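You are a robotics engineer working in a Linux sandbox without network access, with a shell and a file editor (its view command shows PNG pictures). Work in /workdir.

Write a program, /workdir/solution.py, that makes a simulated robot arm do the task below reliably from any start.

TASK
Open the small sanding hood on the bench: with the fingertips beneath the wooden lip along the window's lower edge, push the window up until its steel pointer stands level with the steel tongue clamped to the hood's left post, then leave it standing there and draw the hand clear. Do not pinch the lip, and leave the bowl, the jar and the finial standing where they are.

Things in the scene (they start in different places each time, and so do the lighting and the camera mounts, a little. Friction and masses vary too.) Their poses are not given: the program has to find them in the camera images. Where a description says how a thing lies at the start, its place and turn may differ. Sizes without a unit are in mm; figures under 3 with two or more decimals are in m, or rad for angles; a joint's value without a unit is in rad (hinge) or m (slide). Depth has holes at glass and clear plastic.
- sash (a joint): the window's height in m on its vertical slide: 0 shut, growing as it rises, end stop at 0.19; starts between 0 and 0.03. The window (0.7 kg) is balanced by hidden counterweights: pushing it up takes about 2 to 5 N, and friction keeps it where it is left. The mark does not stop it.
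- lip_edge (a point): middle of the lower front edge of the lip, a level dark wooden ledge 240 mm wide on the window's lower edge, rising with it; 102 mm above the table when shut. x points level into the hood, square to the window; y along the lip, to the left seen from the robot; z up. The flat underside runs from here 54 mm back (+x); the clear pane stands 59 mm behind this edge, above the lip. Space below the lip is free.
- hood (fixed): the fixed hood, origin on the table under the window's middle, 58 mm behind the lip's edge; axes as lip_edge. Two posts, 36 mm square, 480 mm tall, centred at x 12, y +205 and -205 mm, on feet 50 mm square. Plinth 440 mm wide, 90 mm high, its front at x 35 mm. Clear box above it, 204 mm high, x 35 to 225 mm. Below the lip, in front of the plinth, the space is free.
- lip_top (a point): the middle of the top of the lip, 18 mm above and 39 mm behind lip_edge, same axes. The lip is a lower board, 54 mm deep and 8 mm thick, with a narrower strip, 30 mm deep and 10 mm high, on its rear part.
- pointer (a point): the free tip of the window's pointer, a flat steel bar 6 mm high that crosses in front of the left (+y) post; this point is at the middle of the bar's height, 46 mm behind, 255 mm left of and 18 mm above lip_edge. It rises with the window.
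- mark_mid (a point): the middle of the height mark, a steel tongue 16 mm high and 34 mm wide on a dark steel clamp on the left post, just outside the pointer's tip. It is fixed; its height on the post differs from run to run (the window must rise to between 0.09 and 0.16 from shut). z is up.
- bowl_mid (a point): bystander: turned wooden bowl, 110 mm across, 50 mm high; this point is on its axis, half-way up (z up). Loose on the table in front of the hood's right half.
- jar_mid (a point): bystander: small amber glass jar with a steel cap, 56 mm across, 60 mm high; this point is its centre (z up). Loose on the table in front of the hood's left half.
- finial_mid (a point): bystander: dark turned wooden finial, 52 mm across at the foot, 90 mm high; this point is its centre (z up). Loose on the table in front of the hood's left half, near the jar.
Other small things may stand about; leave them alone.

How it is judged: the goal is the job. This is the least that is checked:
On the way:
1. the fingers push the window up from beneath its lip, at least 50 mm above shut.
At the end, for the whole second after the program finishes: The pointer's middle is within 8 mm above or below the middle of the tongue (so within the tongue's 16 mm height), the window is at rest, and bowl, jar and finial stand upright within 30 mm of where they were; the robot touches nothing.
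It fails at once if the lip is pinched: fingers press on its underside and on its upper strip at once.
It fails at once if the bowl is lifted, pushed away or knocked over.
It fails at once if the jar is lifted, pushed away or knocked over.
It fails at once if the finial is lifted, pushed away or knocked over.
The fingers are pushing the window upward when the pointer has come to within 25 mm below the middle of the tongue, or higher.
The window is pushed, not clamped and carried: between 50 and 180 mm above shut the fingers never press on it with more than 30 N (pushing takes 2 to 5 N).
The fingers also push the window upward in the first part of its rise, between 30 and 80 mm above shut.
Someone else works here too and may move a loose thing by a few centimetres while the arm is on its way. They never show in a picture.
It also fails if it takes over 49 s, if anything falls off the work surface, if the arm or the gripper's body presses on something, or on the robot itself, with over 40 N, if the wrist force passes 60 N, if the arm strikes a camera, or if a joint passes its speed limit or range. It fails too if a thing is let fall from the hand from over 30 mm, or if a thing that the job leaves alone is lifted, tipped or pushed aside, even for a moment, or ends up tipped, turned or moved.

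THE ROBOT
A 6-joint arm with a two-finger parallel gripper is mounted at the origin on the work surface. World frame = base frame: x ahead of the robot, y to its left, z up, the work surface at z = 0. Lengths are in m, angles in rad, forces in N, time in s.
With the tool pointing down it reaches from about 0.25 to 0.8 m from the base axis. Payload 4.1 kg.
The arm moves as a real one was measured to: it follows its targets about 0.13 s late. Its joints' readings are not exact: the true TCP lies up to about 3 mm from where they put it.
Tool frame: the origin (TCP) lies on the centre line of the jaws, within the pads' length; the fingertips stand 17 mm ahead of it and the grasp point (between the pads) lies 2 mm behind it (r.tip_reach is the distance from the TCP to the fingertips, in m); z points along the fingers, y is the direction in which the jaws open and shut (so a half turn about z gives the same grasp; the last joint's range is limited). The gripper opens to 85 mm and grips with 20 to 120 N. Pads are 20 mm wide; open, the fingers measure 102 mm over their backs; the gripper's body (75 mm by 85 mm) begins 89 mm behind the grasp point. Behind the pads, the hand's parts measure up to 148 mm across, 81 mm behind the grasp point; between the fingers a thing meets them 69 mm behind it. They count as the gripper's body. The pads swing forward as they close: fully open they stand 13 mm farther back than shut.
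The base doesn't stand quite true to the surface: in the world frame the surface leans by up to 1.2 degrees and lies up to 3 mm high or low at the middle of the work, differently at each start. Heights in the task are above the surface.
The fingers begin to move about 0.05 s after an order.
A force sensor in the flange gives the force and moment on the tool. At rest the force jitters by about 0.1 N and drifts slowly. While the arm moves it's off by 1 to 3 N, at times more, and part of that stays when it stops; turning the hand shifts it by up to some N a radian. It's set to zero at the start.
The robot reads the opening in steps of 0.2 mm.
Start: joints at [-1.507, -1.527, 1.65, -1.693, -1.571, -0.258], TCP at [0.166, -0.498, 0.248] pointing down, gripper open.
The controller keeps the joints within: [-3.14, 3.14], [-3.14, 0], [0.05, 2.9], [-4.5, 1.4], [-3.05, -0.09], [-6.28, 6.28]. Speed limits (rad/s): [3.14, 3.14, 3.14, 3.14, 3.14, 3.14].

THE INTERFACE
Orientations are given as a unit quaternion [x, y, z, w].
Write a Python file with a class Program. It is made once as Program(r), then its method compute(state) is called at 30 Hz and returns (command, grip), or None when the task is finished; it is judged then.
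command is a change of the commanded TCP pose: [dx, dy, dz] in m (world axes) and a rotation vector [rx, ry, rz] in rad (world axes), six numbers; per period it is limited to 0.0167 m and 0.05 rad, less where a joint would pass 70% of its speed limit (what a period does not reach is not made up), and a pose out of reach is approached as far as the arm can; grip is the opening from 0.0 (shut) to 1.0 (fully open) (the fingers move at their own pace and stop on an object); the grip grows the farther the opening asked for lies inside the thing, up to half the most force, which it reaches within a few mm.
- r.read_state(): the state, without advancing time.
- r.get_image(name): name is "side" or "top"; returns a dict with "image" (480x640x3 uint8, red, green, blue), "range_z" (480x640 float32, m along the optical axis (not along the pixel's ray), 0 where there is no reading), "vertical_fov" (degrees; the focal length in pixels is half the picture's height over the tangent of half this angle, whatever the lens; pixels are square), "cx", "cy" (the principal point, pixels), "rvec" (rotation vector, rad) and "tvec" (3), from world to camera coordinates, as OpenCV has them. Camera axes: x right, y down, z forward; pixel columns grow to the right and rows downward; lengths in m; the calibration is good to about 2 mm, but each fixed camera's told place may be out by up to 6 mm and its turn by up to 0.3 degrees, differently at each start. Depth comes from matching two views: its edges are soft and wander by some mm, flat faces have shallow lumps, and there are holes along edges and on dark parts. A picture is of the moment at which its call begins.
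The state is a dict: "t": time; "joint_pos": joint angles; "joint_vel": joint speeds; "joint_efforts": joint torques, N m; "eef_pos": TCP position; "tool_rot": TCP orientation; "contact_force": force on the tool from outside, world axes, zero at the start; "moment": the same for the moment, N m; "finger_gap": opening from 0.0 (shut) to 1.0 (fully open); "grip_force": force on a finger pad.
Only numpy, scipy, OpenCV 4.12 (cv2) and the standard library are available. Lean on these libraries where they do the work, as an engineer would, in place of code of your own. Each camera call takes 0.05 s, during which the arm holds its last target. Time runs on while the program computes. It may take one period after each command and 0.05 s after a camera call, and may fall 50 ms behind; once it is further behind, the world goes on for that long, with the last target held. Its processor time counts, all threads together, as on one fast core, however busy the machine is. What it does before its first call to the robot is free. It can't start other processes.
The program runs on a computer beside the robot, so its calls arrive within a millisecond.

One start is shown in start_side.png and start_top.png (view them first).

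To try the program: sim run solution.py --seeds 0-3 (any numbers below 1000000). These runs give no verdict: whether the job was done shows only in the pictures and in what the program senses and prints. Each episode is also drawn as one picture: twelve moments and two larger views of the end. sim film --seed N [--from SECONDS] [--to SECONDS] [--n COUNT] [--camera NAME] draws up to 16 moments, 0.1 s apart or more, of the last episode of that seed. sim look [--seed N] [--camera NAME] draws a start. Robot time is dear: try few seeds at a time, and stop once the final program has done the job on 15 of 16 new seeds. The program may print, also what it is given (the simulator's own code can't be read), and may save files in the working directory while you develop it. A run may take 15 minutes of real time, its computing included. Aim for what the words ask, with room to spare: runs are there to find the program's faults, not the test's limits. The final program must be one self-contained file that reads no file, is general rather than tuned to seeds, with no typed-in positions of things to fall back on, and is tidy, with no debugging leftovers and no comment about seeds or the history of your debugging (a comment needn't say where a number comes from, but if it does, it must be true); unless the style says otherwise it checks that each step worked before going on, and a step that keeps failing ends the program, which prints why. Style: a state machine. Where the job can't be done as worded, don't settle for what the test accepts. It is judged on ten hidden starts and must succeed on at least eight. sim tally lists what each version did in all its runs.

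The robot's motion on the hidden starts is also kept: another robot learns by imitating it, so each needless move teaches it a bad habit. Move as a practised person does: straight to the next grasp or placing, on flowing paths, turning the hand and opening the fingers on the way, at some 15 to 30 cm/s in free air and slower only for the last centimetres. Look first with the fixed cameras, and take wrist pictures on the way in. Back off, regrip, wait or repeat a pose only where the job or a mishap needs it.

View /workdir/start_side.png

View /workdir/start_top.png

```bash
cd /workdir; ls -la; sim --help; sim run --help; sim look --help; sim film --help; python3 -c "import numpy,scipy,cv2;print(numpy.__version__,scipy.__version__)"; python3 -c "import matplotlib"; nproc
```

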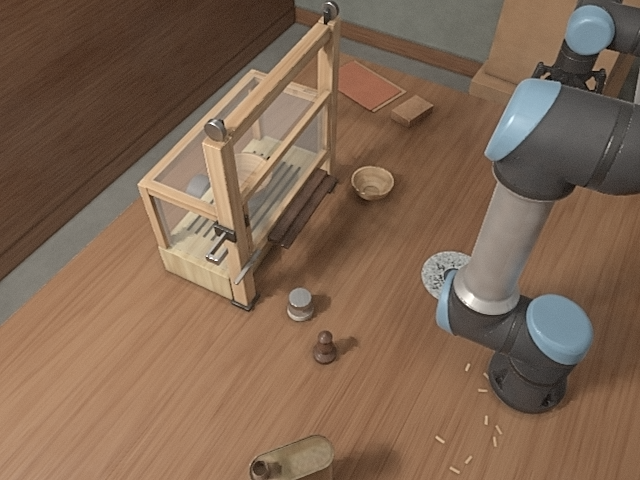

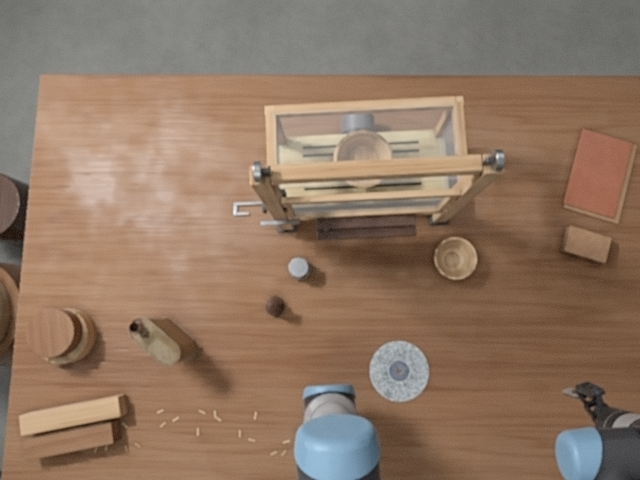

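```text
total 844
drwxr-xr-x  3 agent agent   4096 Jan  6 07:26 .
drwxr-xr-x 23 root  root    4096 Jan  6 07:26 ..
drwxr-xr-x  2 agent agent   4096 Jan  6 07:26 pics
-rw-r--r--  1 agent agent 449182 Jan  1  1970 start_side.png
-rw-r--r--  1 agent agent 398021 Jan  1  1970 start_top.png
usage: sim [-h] {run,look,film,tally} ...

positional arguments:
  {run,look,film,tally}

options:
  -h, --help            show this help message and exit
usage: sim run [-h] [--seeds SEEDS] [--film] program

positional arguments:
  program

options:
  -h, --help     show this help message and exit
  --seeds SEEDS
  --film
usage: sim look [-h] [--seed SEED] [--camera CAMERA]

options:
  -h, --help       show this help message and exit
  --seed SEED
  --camera CAMERA
usage: sim film [-h] [--seed SEED] [--from START] [--to STOP] [--n N]
                [--camera CAMERA]

options:
  -h, --help       show this help message and exit
  --seed SEED
  --from START
  --to STOP
  --n N
  --camera CAMERA
2.3.5 1.16.1
4
Traceback (most recent call last):
  File "<string>", line 1, in <module>
    import matplotlib
ModuleNotFoundError: No module named 'matplotlib'
```

```bash
cd /workdir; mkdir -p data; cat > cap.py <<'E'
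import numpy as np, pickle, time, os
class Program:
    def __init__(s,r):
        s.r=r
        d={n:[r.get_image(n) for _ in range(3)] for n in("side","top")}
        d['state']=r.read_state(); d['tip']=r.tip_reach
        k=len(os.listdir('/workdir/data'))
        pickle.dump(d,open(f'/workdir/data/c{k:02d}.pkl','wb'))
        print(k,d['state'],d['tip'],[a for a in dir(r) if a[0]!='_'])
        for n in("side","top"): print({k:v for k,v in d[n][0].items() if k not in('image','range_z')})
    def compute(s,st): return None
E
time sim run cap.py --seeds 0-7; ls data pics
```

```text
seed 0: ran (1.6 s)
  peaks (forces smoothed over 0.04 s; joint_speed as a share of its limit): {'wrist_N': 0.02, 'joint_speed': 0.0}
  printed:
    0 {'t': 0.3, 'joint_pos': array([-1.507068, -1.527084,  1.649616, -1.6932  , -1.570824, -0.258096]), 'joint_vel': array([ 1.21218112e-04,  1.02093645e-03, -5.74722800e-05, -4.58430384e-04,
            1.56231438e-04, -2.34944088e-04]), 'joint_efforts': array([-1.81417214e-01, -2.44302915e+01, -2.29975839e+01, -2.50809566e+00,
            2.07342250e-02, -3.31842296e-03]), 'eef_pos': array([ 0.16604624, -0.49803163,  0.24814276]), 'tool_rot': array([ 8.11263751e-01, -5.84680359e-01, -5.14410926e-05, -4.07701745e-05]), 'contact_force': array([-0.09270134,  0.00954068, -0.06495372]), 'moment': array([ 0.00633247,  0.00881785, -0.00954335]), 'grip_force': 0.0, 'finger_gap': 0.9994730679156908} 0.017 ['PlanningError', 'get_image', 'read_state', 'tip_reach']
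    {'vertical_fov': 46.66044114489973, 'cx': 310.0443588576259, 'cy': 235.18750160027508, 'rvec': array([ 0.76907653, -2.68234794,  0.95046246]), 'tvec': array([0.44648745, 0.31862503, 1.1522815 ])}
    {'vertical_fov': 51.91047111946597, 'cx': 329.3377616053533, 'cy': 243.05658934721873, 'rvec': array([ 2.15480839, -2.13287225,  0.13675088]), 'tvec': array([0.00422241, 0.539727  , 1.25922954])}
seed 1: ran (1.6 s)
  peaks (forces smoothed over 0.04 s; joint_speed as a share of its limit): {'wrist_N': 0.02, 'joint_speed': 0.0}
  printed:
    3 {'t': 0.3, 'joint_pos': array([-1.507104, -1.527072,  1.649628, -1.693212, -1.570812, -0.25806 ]), 'joint_vel': array([-5.96660794e-04,  5.55055253e-04,  5.02428134e-04, -1.06404315e-04,
            1.39498703e-04, -6.38607504e-05]), 'joint_efforts': array([ 4.38429091e-01, -2.48743792e+01, -2.29669939e+01, -2.53725453e+00,
            2.67642011e-02, -1.95568001e-02]), 'eef_pos': array([ 0.16603183, -0.49803783,  0.248132  ]), 'tool_rot': array([ 8.11242702e-01, -5.84709564e-01, -5.06177578e-05, -4.92154169e-05]), 'contact_force': array([-0.13195714, -0.13159306,  0.01354852]), 'moment': array([-0.00298041,  0.00397896, -0.0076837 ]), 'grip_force': 0.0, 'finger_gap': 0.9994730679156908} 0.017 ['PlanningError', 'get_image', 'read_state', 'tip_reach']
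    {'vertical_fov': 46.66044114489973, 'cx': 310.0443588576259, 'cy': 235.18750160027508, 'rvec': array([ 0.74651171, -2.71624939,  0.96816809]), 'tvec': array([0.4421479 , 0.31281695, 1.15736636])}
    {'vertical_fov': 51.91047111946597, 'cx': 329.3377616053533, 'cy': 243.05658934721873, 'rvec': array([ 2.18546536, -2.14993539,  0.16636192]), 'tvec': array([-0.01044151,  0.54279807,  1.24504556])}
seed 2: ran (1.6 s)
  peaks (forces smoothed over 0.04 s; joint_speed as a share of its limit): {'wrist_N': 0.03, 'joint_speed': 0.0}
  printed:
    2 {'t': 0.3, 'joint_pos': array([-1.507164, -1.527096,  1.649616, -1.6932  , -1.570812, -0.258096]), 'joint_vel': array([ 2.05595490e-04,  1.98882025e-05,  2.38766720e-04, -2.87098051e-04,
           -4.47708687e-04, -9.03674214e-05]), 'joint_efforts': array([-3.33132633e-01, -2.43159694e+01, -2.30365117e+01, -2.53662642e+00,
           -1.36032264e-02, -6.72428677e-03]), 'eef_pos': array([ 0.16600186, -0.49804632,  0.24814885]), 'tool_rot': array([ 8.11235686e-01, -5.84719299e-01, -4.29939327e-05, -3.99489035e-05]), 'contact_force': array([ 0.10279463, -0.13337368, -0.00321564]), 'moment': array([-0.00804848, -0.00569192, -0.01210159]), 'grip_force': 0.0, 'finger_gap': 0.9994730679156908} 0.017 ['PlanningError', 'get_image', 'read_state', 'tip_reach']
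    {'vertical_fov': 46.66044114489973, 'cx': 310.0443588576259, 'cy': 235.18750160027508, 'rvec': array([ 0.8000821 , -2.6699638 ,  0.95786122]), 'tvec': array([0.44785573, 0.33031601, 1.1520358 ])}
    {'vertical_fov': 51.91047111946597, 'cx': 329.3377616053533, 'cy': 243.05658934721873, 'rvec': array([ 2.12657175, -2.12803461,  0.10286431]), 'tvec': array([0.03940773, 0.5315878 , 1.23796433])}
seed 3: ran (1.6 s)
  peaks (forces smoothed over 0.04 s; joint_speed as a share of its limit): {'wrist_N': 0.02, 'joint_speed': 0.0}
  printed:
    1 {'t': 0.3, 'joint_pos': array([-1.507092, -1.527096,  1.649604, -1.693188, -1.570812, -0.25812 ]), 'joint_vel': array([-2.76111435e-04,  4.49741171e-04,  2.47840224e-04, -3.47217409e-05,
            7.78894205e-04, -4.19380890e-04]), 'joint_efforts': array([-5.54531664e-01, -2.47036833e+01, -2.29545287e+01, -2.53204194e+00,
           -2.78345017e-02,  1.64609882e-02]), 'eef_pos': array([ 0.16603775, -0.49803494,  0.24815352]), 'tool_rot': array([ 8.11263751e-01, -5.84680359e-01, -4.29948914e-05, -3.99478716e-05]), 'contact_force': array([-0.01693782,  0.04216062, -0.05010837]), 'moment': array([ 0.00387826,  0.00084614, -0.00490147]), 'grip_force': 0.0, 'finger_gap': 0.9994730679156908} 0.017 ['PlanningError', 'get_image', 'read_state', 'tip_reach']
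    {'vertical_fov': 46.66044114489973, 'cx': 310.0443588576259, 'cy': 235.18750160027508, 'rvec': array([ 0.76319672, -2.68367312,  0.94848509]), 'tvec': array([0.45140102, 0.28917654, 1.14567217])}
    {'vertical_fov': 51.91047111946597, 'cx': 329.3377616053533, 'cy': 243.05658934721873, 'rvec': array([ 2.16866532, -2.13977295,  0.1130722 ]), 'tvec': array([-6.20940007e-04,  5.13653183e-01,  1.27739938e+00])}
seed 4: ran (1.6 s)
  peaks (forces smoothed over 0.04 s; joint_speed as a share of its limit): {'wrist_N': 0.02, 'joint_speed': 0.0}
  printed:
    4 {'t': 0.3, 'joint_pos': array([-1.507104, -1.527096,  1.649616, -1.693188, -1.570824, -0.258096]), 'joint_vel': array([-0.00013045, -0.00061493,  0.00106702, -0.00067104,  0.00050463,
            0.00071819]), 'joint_efforts': array([ 3.59155744e-01, -2.50264703e+01, -2.29533761e+01, -2.52596608e+00,
            4.20682771e-02, -2.09011347e-02]), 'eef_pos': array([ 0.16602803, -0.49803309,  0.24814765]), 'tool_rot': array([ 8.11253227e-01, -5.84694961e-01, -5.14403587e-05, -4.07711004e-05]), 'contact_force': array([ 0.11541053, -0.18125259, -0.013084  ]), 'moment': array([ 0.00529198,  0.00123865, -0.00158121]), 'grip_force': 0.0, 'finger_gap': 0.9994730679156908} 0.017 ['PlanningError', 'get_image', 'read_state', 'tip_reach']
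    {'vertical_fov': 46.66044114489973, 'cx': 310.0443588576259, 'cy': 235.18750160027508, 'rvec': array([ 0.78780965, -2.67172648,  0.97197684]), 'tvec': array([0.45844924, 0.32308638, 1.15200302])}
    {'vertical_fov': 51.91047111946597, 'cx': 329.3377616053533, 'cy': 243.05658934721873, 'rvec': array([ 2.12683646, -2.18746221,  0.13915499]), 'tvec': array([0.01573973, 0.55383449, 1.26929895])}
seed 5: ran (1.6 s)
  peaks (forces smoothed over 0.04 s; joint_speed as a share of its limit): {'wrist_N': 0.02, 'joint_speed': 0.0}
  printed:
    5 {'t': 0.3, 'joint_pos': array([-1.507092, -1.527096,  1.649592, -1.693176, -1.5708  , -0.258096]), 'joint_vel': array([ 2.54582352e-05, -2.51949989e-04,  2.47837823e-05,  3.06577105e-04,
            2.97516989e-04, -1.78774658e-04]), 'joint_efforts': array([-3.27952271e-01, -2.41844533e+01, -2.30382101e+01, -2.55452427e+00,
            7.93290946e-03,  2.23438948e-02]), 'eef_pos': array([ 0.16604128, -0.49803529,  0.24815818]), 'tool_rot': array([ 8.11256735e-01, -5.84690095e-01, -3.83610365e-05, -4.37582539e-05]), 'contact_force': array([ 0.08169157, -0.00341645, -0.01787688]), 'moment': array([-0.00767874,  0.00945625,  0.00415239]), 'grip_force': 0.0, 'finger_gap': 0.9994730679156908} 0.017 ['PlanningError', 'get_image', 'read_state', 'tip_reach']
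    {'vertical_fov': 46.66044114489973, 'cx': 310.0443588576259, 'cy': 235.18750160027508, 'rvec': array([ 0.73327902, -2.70681149,  0.91947468]), 'tvec': array([0.44679694, 0.29798052, 1.16647535])}
    {'vertical_fov': 51.91047111946597, 'cx': 329.3377616053533, 'cy': 243.05658934721873, 'rvec': array([ 2.14131998, -2.15769008,  0.12717459]), 'tvec': array([0.00365073, 0.53166148, 1.27342533])}
seed 6: ran (1.6 s)
  peaks (forces smoothed over 0.04 s; joint_speed as a share of its limit): {'wrist_N': 0.02, 'joint_speed': 0.0}
  printed:
    7 {'t': 0.3, 'joint_pos': array([-1.507068, -1.527096,  1.649616, -1.6932  , -1.570812, -0.258084]), 'joint_vel': array([ 2.01210043e-04,  4.16427979e-05, -1.99657685e-04,  6.96218421e-04,
            2.37165784e-04,  5.31204916e-04]), 'joint_efforts': array([ 2.92194245e-01, -2.47013988e+01, -2.29758659e+01, -2.53487489e+00,
            5.42271099e-03,  2.14373532e-02]), 'eef_pos': array([ 0.16604967, -0.49803039,  0.24814885]), 'tool_rot': array([ 8.11260243e-01, -5.84685227e-01, -4.29960898e-05, -3.99465818e-05]), 'contact_force': array([-0.26256524, -0.37055467, -0.03156935]), 'moment': array([ 0.00201372, -0.00505733,  0.00944659]), 'grip_force': 0.0, 'finger_gap': 0.9994730679156908} 0.017 ['PlanningError', 'get_image', 'read_state', 'tip_reach']
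    {'vertical_fov': 46.66044114489973, 'cx': 310.0443588576259, 'cy': 235.18750160027508, 'rvec': array([ 0.7841484 , -2.68784862,  0.96202933]), 'tvec': array([0.4621726 , 0.30409754, 1.1578084 ])}
    {'vertical_fov': 51.91047111946597, 'cx': 329.3377616053533, 'cy': 243.05658934721873, 'rvec': array([ 2.17126011, -2.1298809 ,  0.16453596]), 'tvec': array([-0.01156125,  0.55630538,  1.23695974])}
seed 7: ran (1.6 s)
  peaks (forces smoothed over 0.04 s; joint_speed as a share of its limit): {'wrist_N': 0.02, 'joint_speed': 0.0}
  printed:
    6 {'t': 0.3, 'joint_pos': array([-1.507104, -1.527072,  1.649604, -1.693176, -1.570788, -0.258072]), 'joint_vel': array([-0.00129063,  0.00025628, -0.00042452,  0.00055896, -0.00099822,
            0.00033649]), 'joint_efforts': array([-5.09214481e-01, -2.42461517e+01, -2.30479450e+01, -2.53014831e+00,
           -1.34763346e-02, -9.34154592e-03]), 'eef_pos': array([ 0.16603867, -0.49803504,  0.24814013]), 'tool_rot': array([ 8.11246209e-01, -5.84704697e-01, -4.51597657e-05, -6.14718841e-05]), 'contact_force': array([-0.06180729, -0.13140333,  0.04686714]), 'moment': array([0.00554021, 0.00621701, 0.00480929]), 'grip_force': 0.0, 'finger_gap': 0.9994730679156908} 0.017 ['PlanningError', 'get_image', 'read_state', 'tip_reach']
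    {'vertical_fov': 46.66044114489973, 'cx': 310.0443588576259, 'cy': 235.18750160027508, 'rvec': array([ 0.74340292, -2.6809283 ,  0.92046913]), 'tvec': array([0.44971283, 0.2890322 , 1.14264603])}
    {'vertical_fov': 51.91047111946597, 'cx': 329.3377616053533, 'cy': 243.05658934721873, 'rvec': array([ 2.14777937, -2.09166456,  0.14449461]), 'tvec': array([0.01528201, 0.5459029 , 1.2348601 ])}
8 run
data:
c00.pkl
c01.pkl
c02.pkl
c03.pkl
c04.pkl
c05.pkl
c06.pkl
c07.pkl

pics:

real	0m27.645s
user	0m0.059s
sys	0m0.008s
```

```bash
cd /workdir; cat > v.py <<'E'
import pickle,numpy as np,cv2
D=[pickle.load(open(f'data/c{k:02d}.pkl','rb')) for k in range(8)]
for n in('side','top'):
    ims=[d[n][0]['image'][...,::-1] for d in D]
    cv2.imwrite(f'm_{n}.png',np.vstack([np.hstack(ims[i:i+3]) for i in (0,3)]+[np.hstack(ims[6:8]+[ims[0]*0])]))
def cloud(c):
    f=240/np.tan(np.radians(c['vertical_fov'])/2); v,u=np.mgrid[:480,:640]; z=c['range_z']
    P=np.stack([(u-c['cx'])/f*z,(v-c['cy'])/f*z,z],-1); R=cv2.Rodrigues(c['rvec'])[0]
    print(-R.T@c['tvec'],f)
    return (P-c['tvec'])@R
rows=[]
for n in('side','top'):
    c=D[0][n][0];W=cloud(c)
    h=cv2.applyColorMap(np.clip((W[...,2]+.02)/.3*255,0,255).astype('u1'),cv2.COLORMAP_TURBO);h[c['range_z']==0]=0
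    sl=np.s_[0:380,100:440] if n=='side' else np.s_[60:340,200:540]
    rows.append(cv2.resize(np.hstack([c['image'][...,::-1][sl],h[sl]]),None,fx=2.5,fy=2.5,interpolation=cv2.INTER_NEAREST))
    a,b=D[0][n][0],D[0][n][1]; m=(a['range_z']>0)&(b['range_z']>0)
    print(np.median(abs(a['range_z']-b['range_z'])[m]),np.std(a['image']*1.-b['image']))
cv2.imwrite('d.png',np.vstack(rows))
E
python3 v.py
```

View /workdir/m_side.png

View /workdir/m_top.png

View /workdir/d.png

```text
[0.11409963 0.63961402 1.0984083 ] 556.4656619219448
0.003126502 3.3933533264223956
[ 0.35992343 -0.00634528  1.32189144] 493.0502361064334
0.002963066 3.2836887309617455
```

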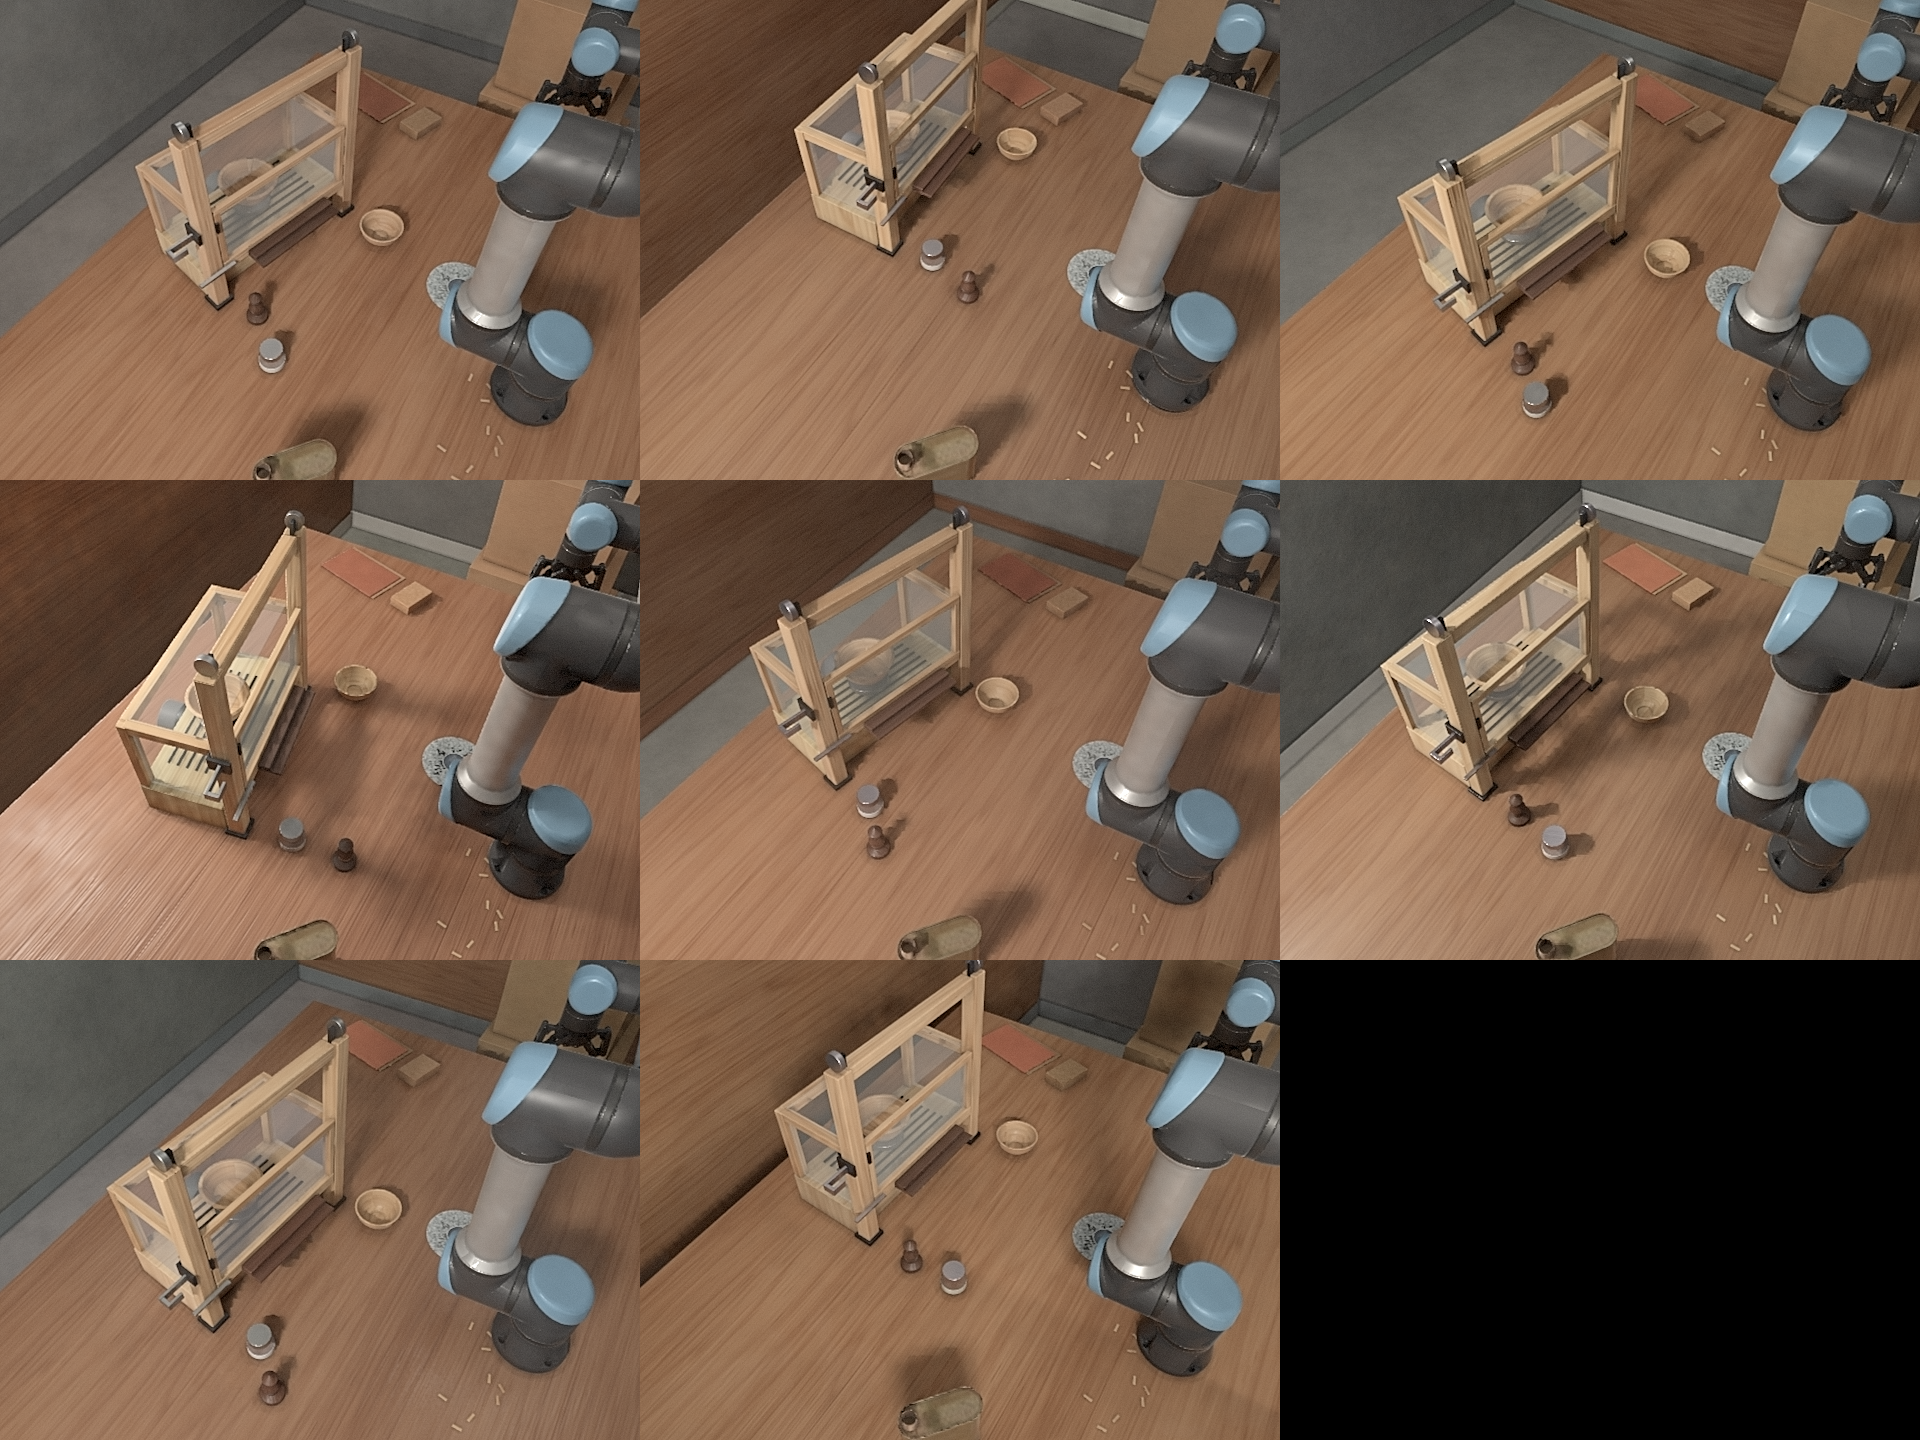

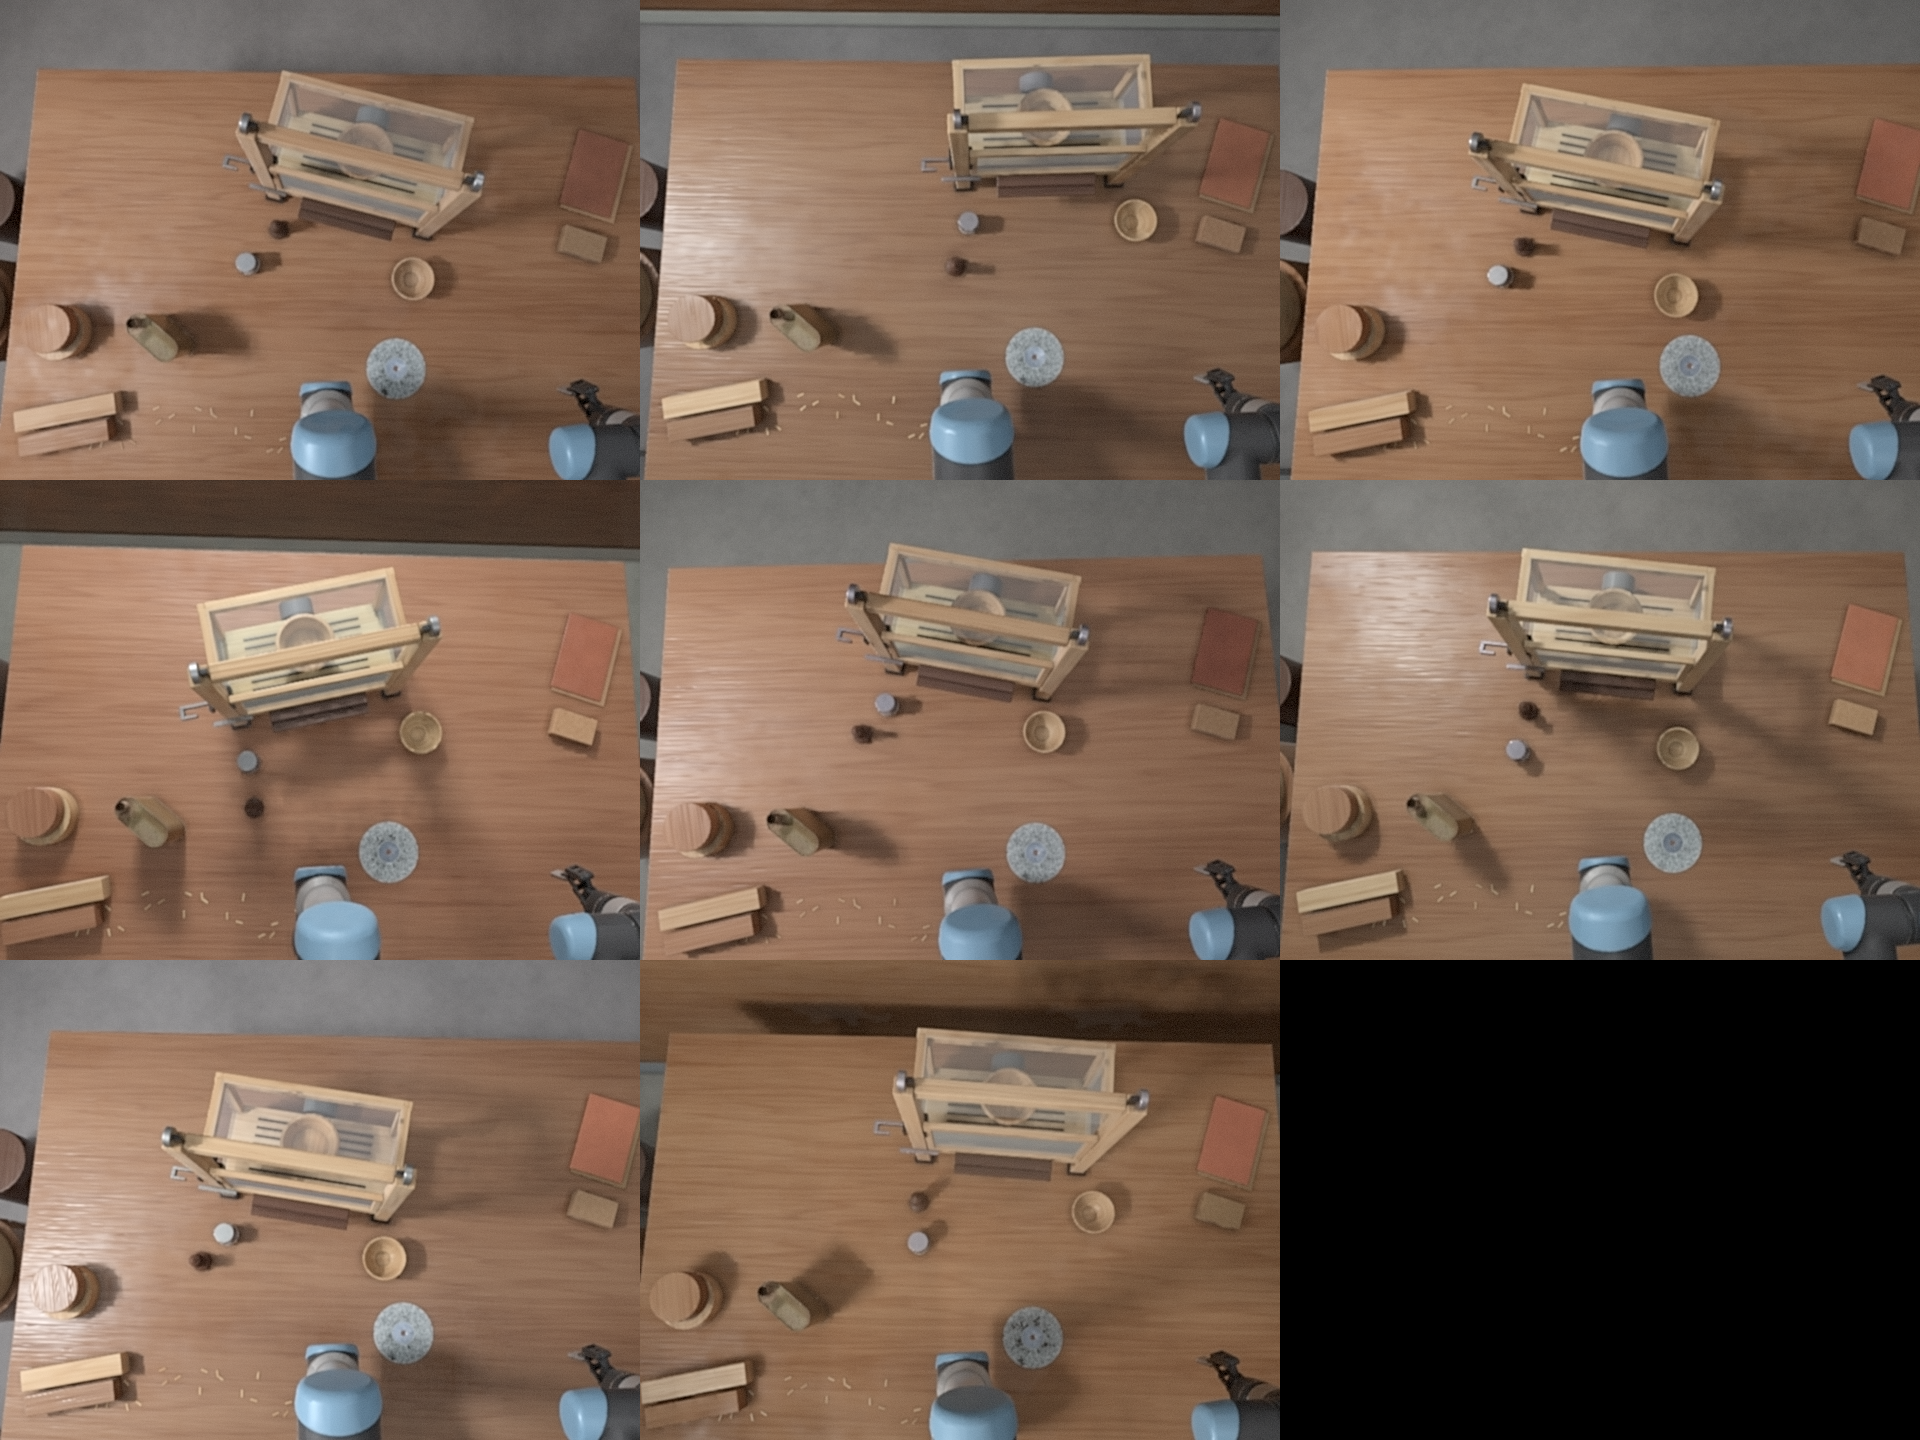

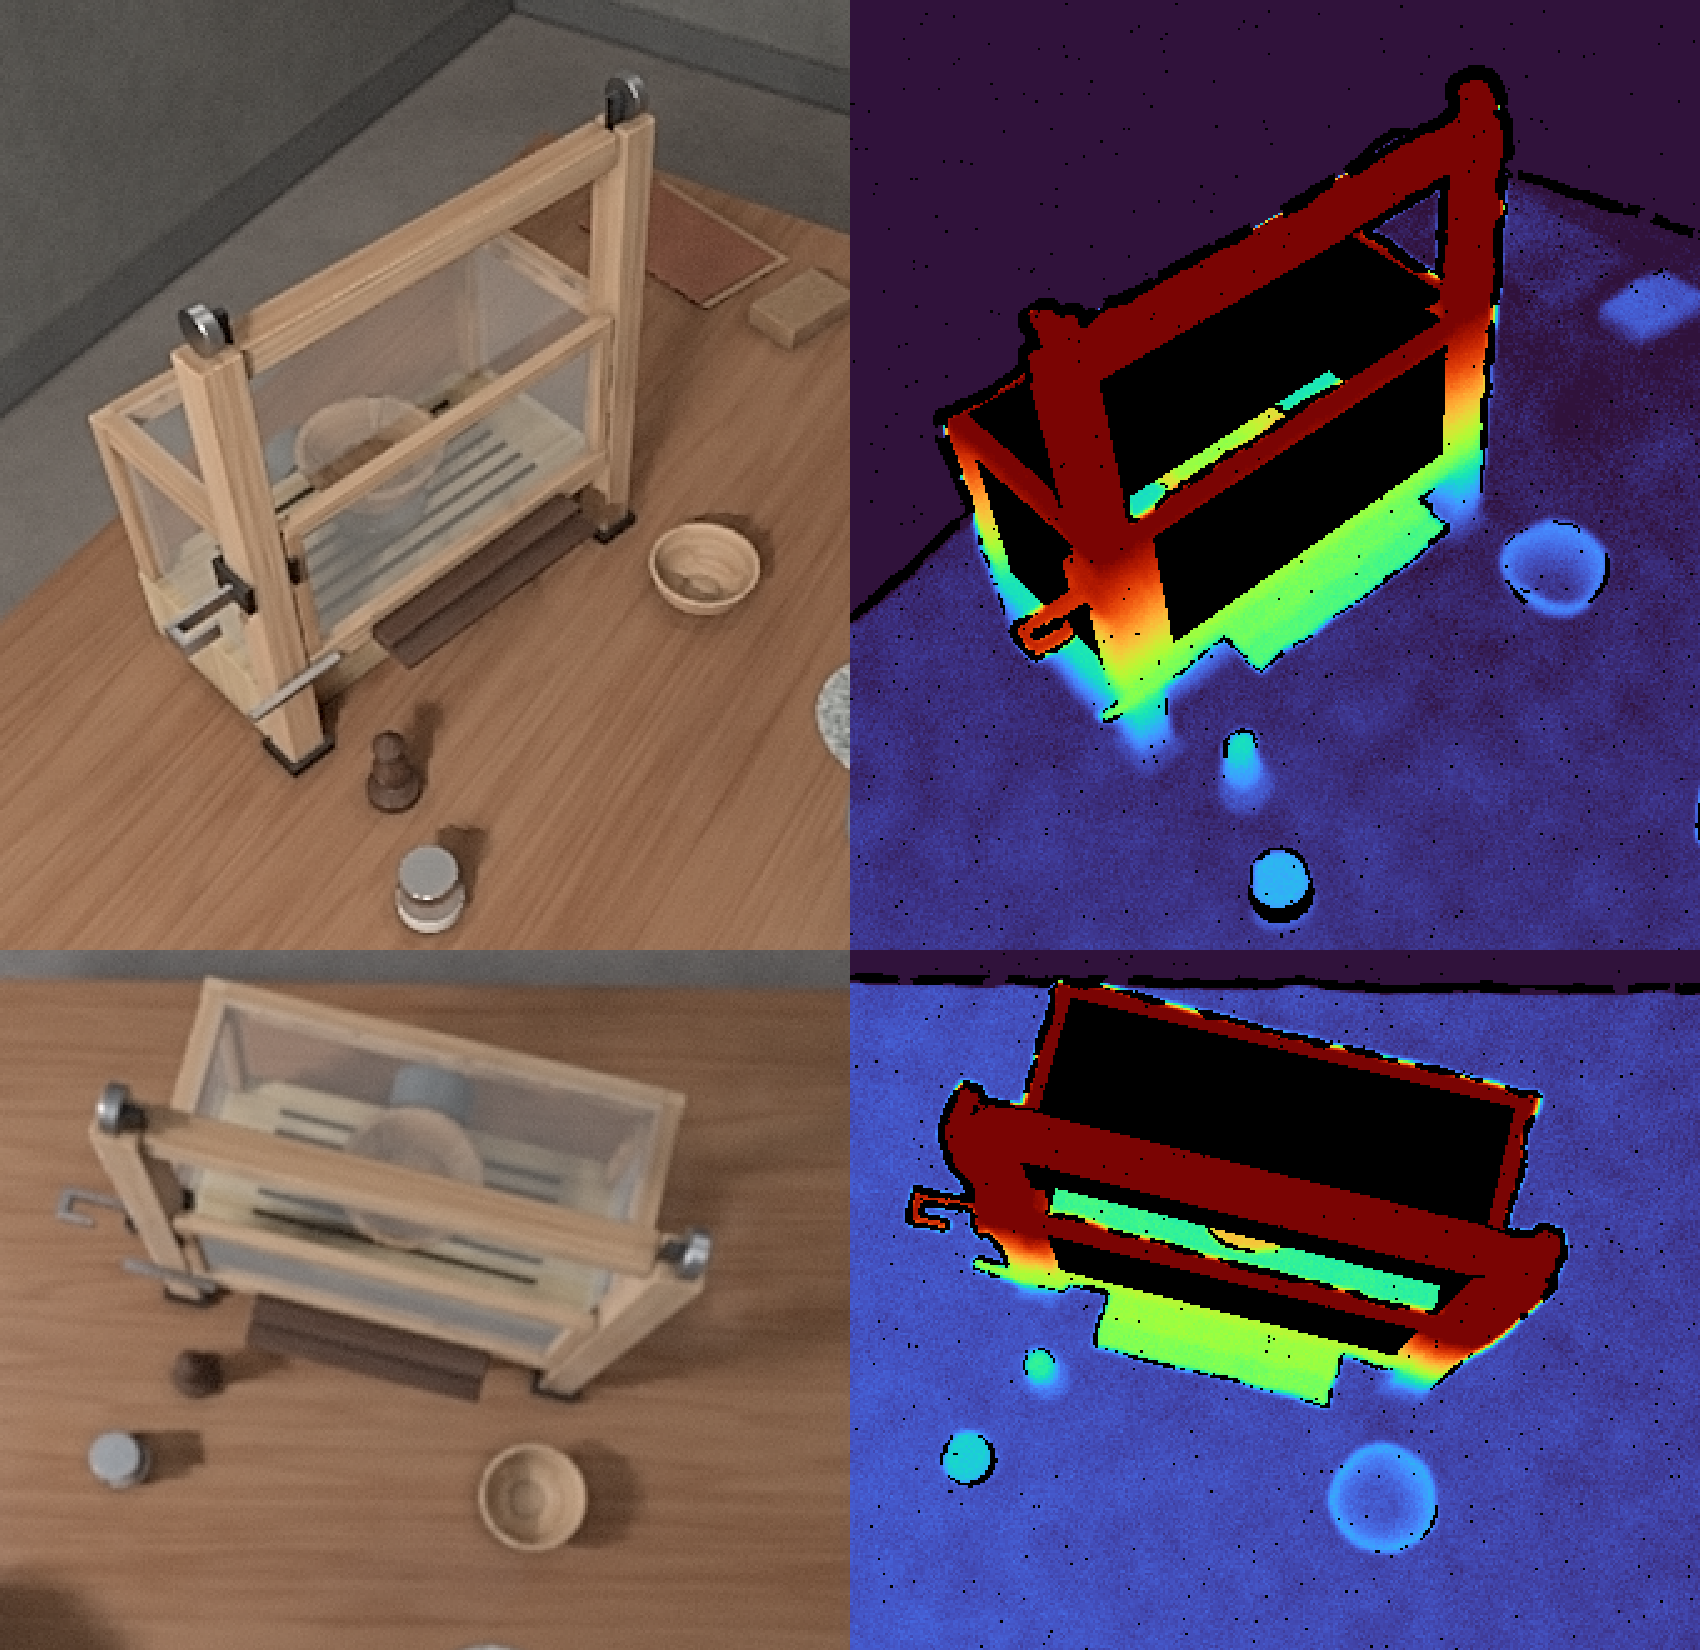

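```bash
cd /workdir; cat > u.py <<'E'
import pickle,numpy as np,cv2,glob
D=[pickle.load(open(f,'rb')) for f in sorted(glob.glob('data/c*.pkl'))]
def cloud(c):
    f=240/np.tan(np.radians(c['vertical_fov'])/2); v,u=np.mgrid[:480,:640]; z=c['range_z']
    P=np.stack([(u-c['cx'])/f*z,(v-c['cy'])/f*z,z],-1); R=cv2.Rodrigues(c['rvec'])[0]
    W=(P-c['tvec'])@R; W[z==0]=np.nan
    return W
def plane(W):
    P=W.reshape(-1,3);P=P[(abs(P[:,2])<.04)&(P[:,0]>.1)&(P[:,0]<.8)&(abs(P[:,1])<.5)]
    A=np.c_[P[:,:2]-[.5,0],np.ones(len(P))];m=np.ones(len(P),bool)
    for t in(.015,.008,.006,.006):
        c=np.linalg.lstsq(A[m],P[m,2],rcond=None)[0];m=abs(A@c-P[:,2])<t
    return c
E
cat > v2.py <<'E'
from u import *
np.set_printoptions(precision=4,suppress=True)
rows=[]
for k,d in enumerate(D):
    row=[]
    for n in('side','top'):
        W=np.nanmean([cloud(c) for c in d[n]],0);c=plane(W)
        h=W[...,2]-(c[0]*(W[...,0]-.5)+c[1]*W[...,1]+c[2])
        m=(h>.43)&(h<.49)&(W[...,0]>.4)&(abs(W[...,1])<.45)
        P=W[m];r=cv2.minAreaRect(P[:,:2].astype('f4'))
        print(k,n,c,np.round(r[0],4),np.round(r[1],3),round(r[2],1),np.percentile(h[m],[50,80]))
        row.append(cv2.applyColorMap(np.clip(np.nan_to_num(h)/.016*255+128,0,255).astype('u1'),cv2.COLORMAP_TURBO))
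    rows.append(np.vstack(row))
cv2.imwrite('d.png',np.hstack(rows[:3]))
ims=[]
for d in D:
    W=cloud(d['side'][0]);
    m=(W[...,2]>.2)&(W[...,2]<.3)&(W[...,0]>.4)&(W[...,0]<.8)&(W[...,1]<.45)
    y=np.where(m,W[...,1],-9);v,u=np.unravel_index(np.argsort(y.ravel())[-30],y.shape)
ims=[]
for d,(u,v) in zip(D,[(195,260),(235,200),(180,300),(220,295),(170,250),(180,280),(190,330),(210,230)]):
    im=np.mean([c['image'] for c in d['side']],0).astype('u1')[...,::-1]
    ims.append(cv2.resize(im[v-50:v+50,u-40:u+50],None,fx=5.5,fy=5.5,interpolation=cv2.INTER_CUBIC))
cv2.imwrite('z.png',np.vstack([np.hstack(ims[:4]),np.hstack(ims[4:])]))
E
python3 v2.py 2>/dev/null
```

View /workdir/d.png

View /workdir/z.png

```text
0 side [-0.0053  0.0123 -0.0094] [ 0.6672 -0.0797] [0.495 0.122] 76.3 [0.4721 0.4792]
0 top [-0.0035  0.0103  0.0046] [ 0.6403 -0.0471] [0.462 0.056] 76.7 [0.4768 0.4781]
1 side [0.0213 0.0017 0.0025] [ 0.7124 -0.1717] [0.094 0.446] 2.6 [0.4713 0.4761]
1 top [ 0.017   0.0033 -0.0026] [ 0.6942 -0.1874] [0.06  0.463] 2.4 [0.4772 0.4785]
2 side [ 0.0076  0.015  -0.0054] [ 0.6141 -0.0004] [0.536 0.095] 80.0 [0.4736 0.4793]
2 top [0.0032 0.0151 0.0017] [0.6041 0.0464] [0.463 0.051] 77.9 [0.4768 0.478 ]
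3 side [-0.0194 -0.0014 -0.0062] [0.6204 0.0022] [0.06  0.502] 14.7 [0.4772 0.4792]
3 top [-0.0173  0.0032 -0.0075] [0.6142 0.0377] [0.05  0.458] 13.0 [0.4779 0.4791]
4 side [-0.014  -0.0028 -0.0041] [ 0.7184 -0.0554] [0.544 0.119] 80.0 [0.4718 0.4785]
4 top [-0.0141 -0.0028 -0.008 ] [0.6956 0.0031] [0.466 0.055] 77.3 [0.4782 0.4795]
5 side [-0.0004  0.0198 -0.0004] [ 0.6787 -0.0277] [0.488 0.08 ] 84.0 [0.4708 0.4767]
5 top [-0.0015  0.0171 -0.0097] [ 0.6686 -0.0058] [0.466 0.057] 82.8 [0.4782 0.4794]
6 side [0.0086 0.0168 0.0013] [0.5544 0.0603] [0.513 0.078] 85.5 [0.4742 0.4769]
6 top [0.0129 0.0158 0.0023] [0.554  0.0928] [0.465 0.048] 82.3 [0.476  0.4772]
7 side [-0.0119  0.0018  0.0072] [ 0.9549 -0.1242] [0.519 0.592] 87.5 [0.466  0.4761]
7 top [-0.0129  0.0002  0.0018] [ 0.6951 -0.0893] [0.47  0.058] 86.7 [0.4769 0.4782]
```

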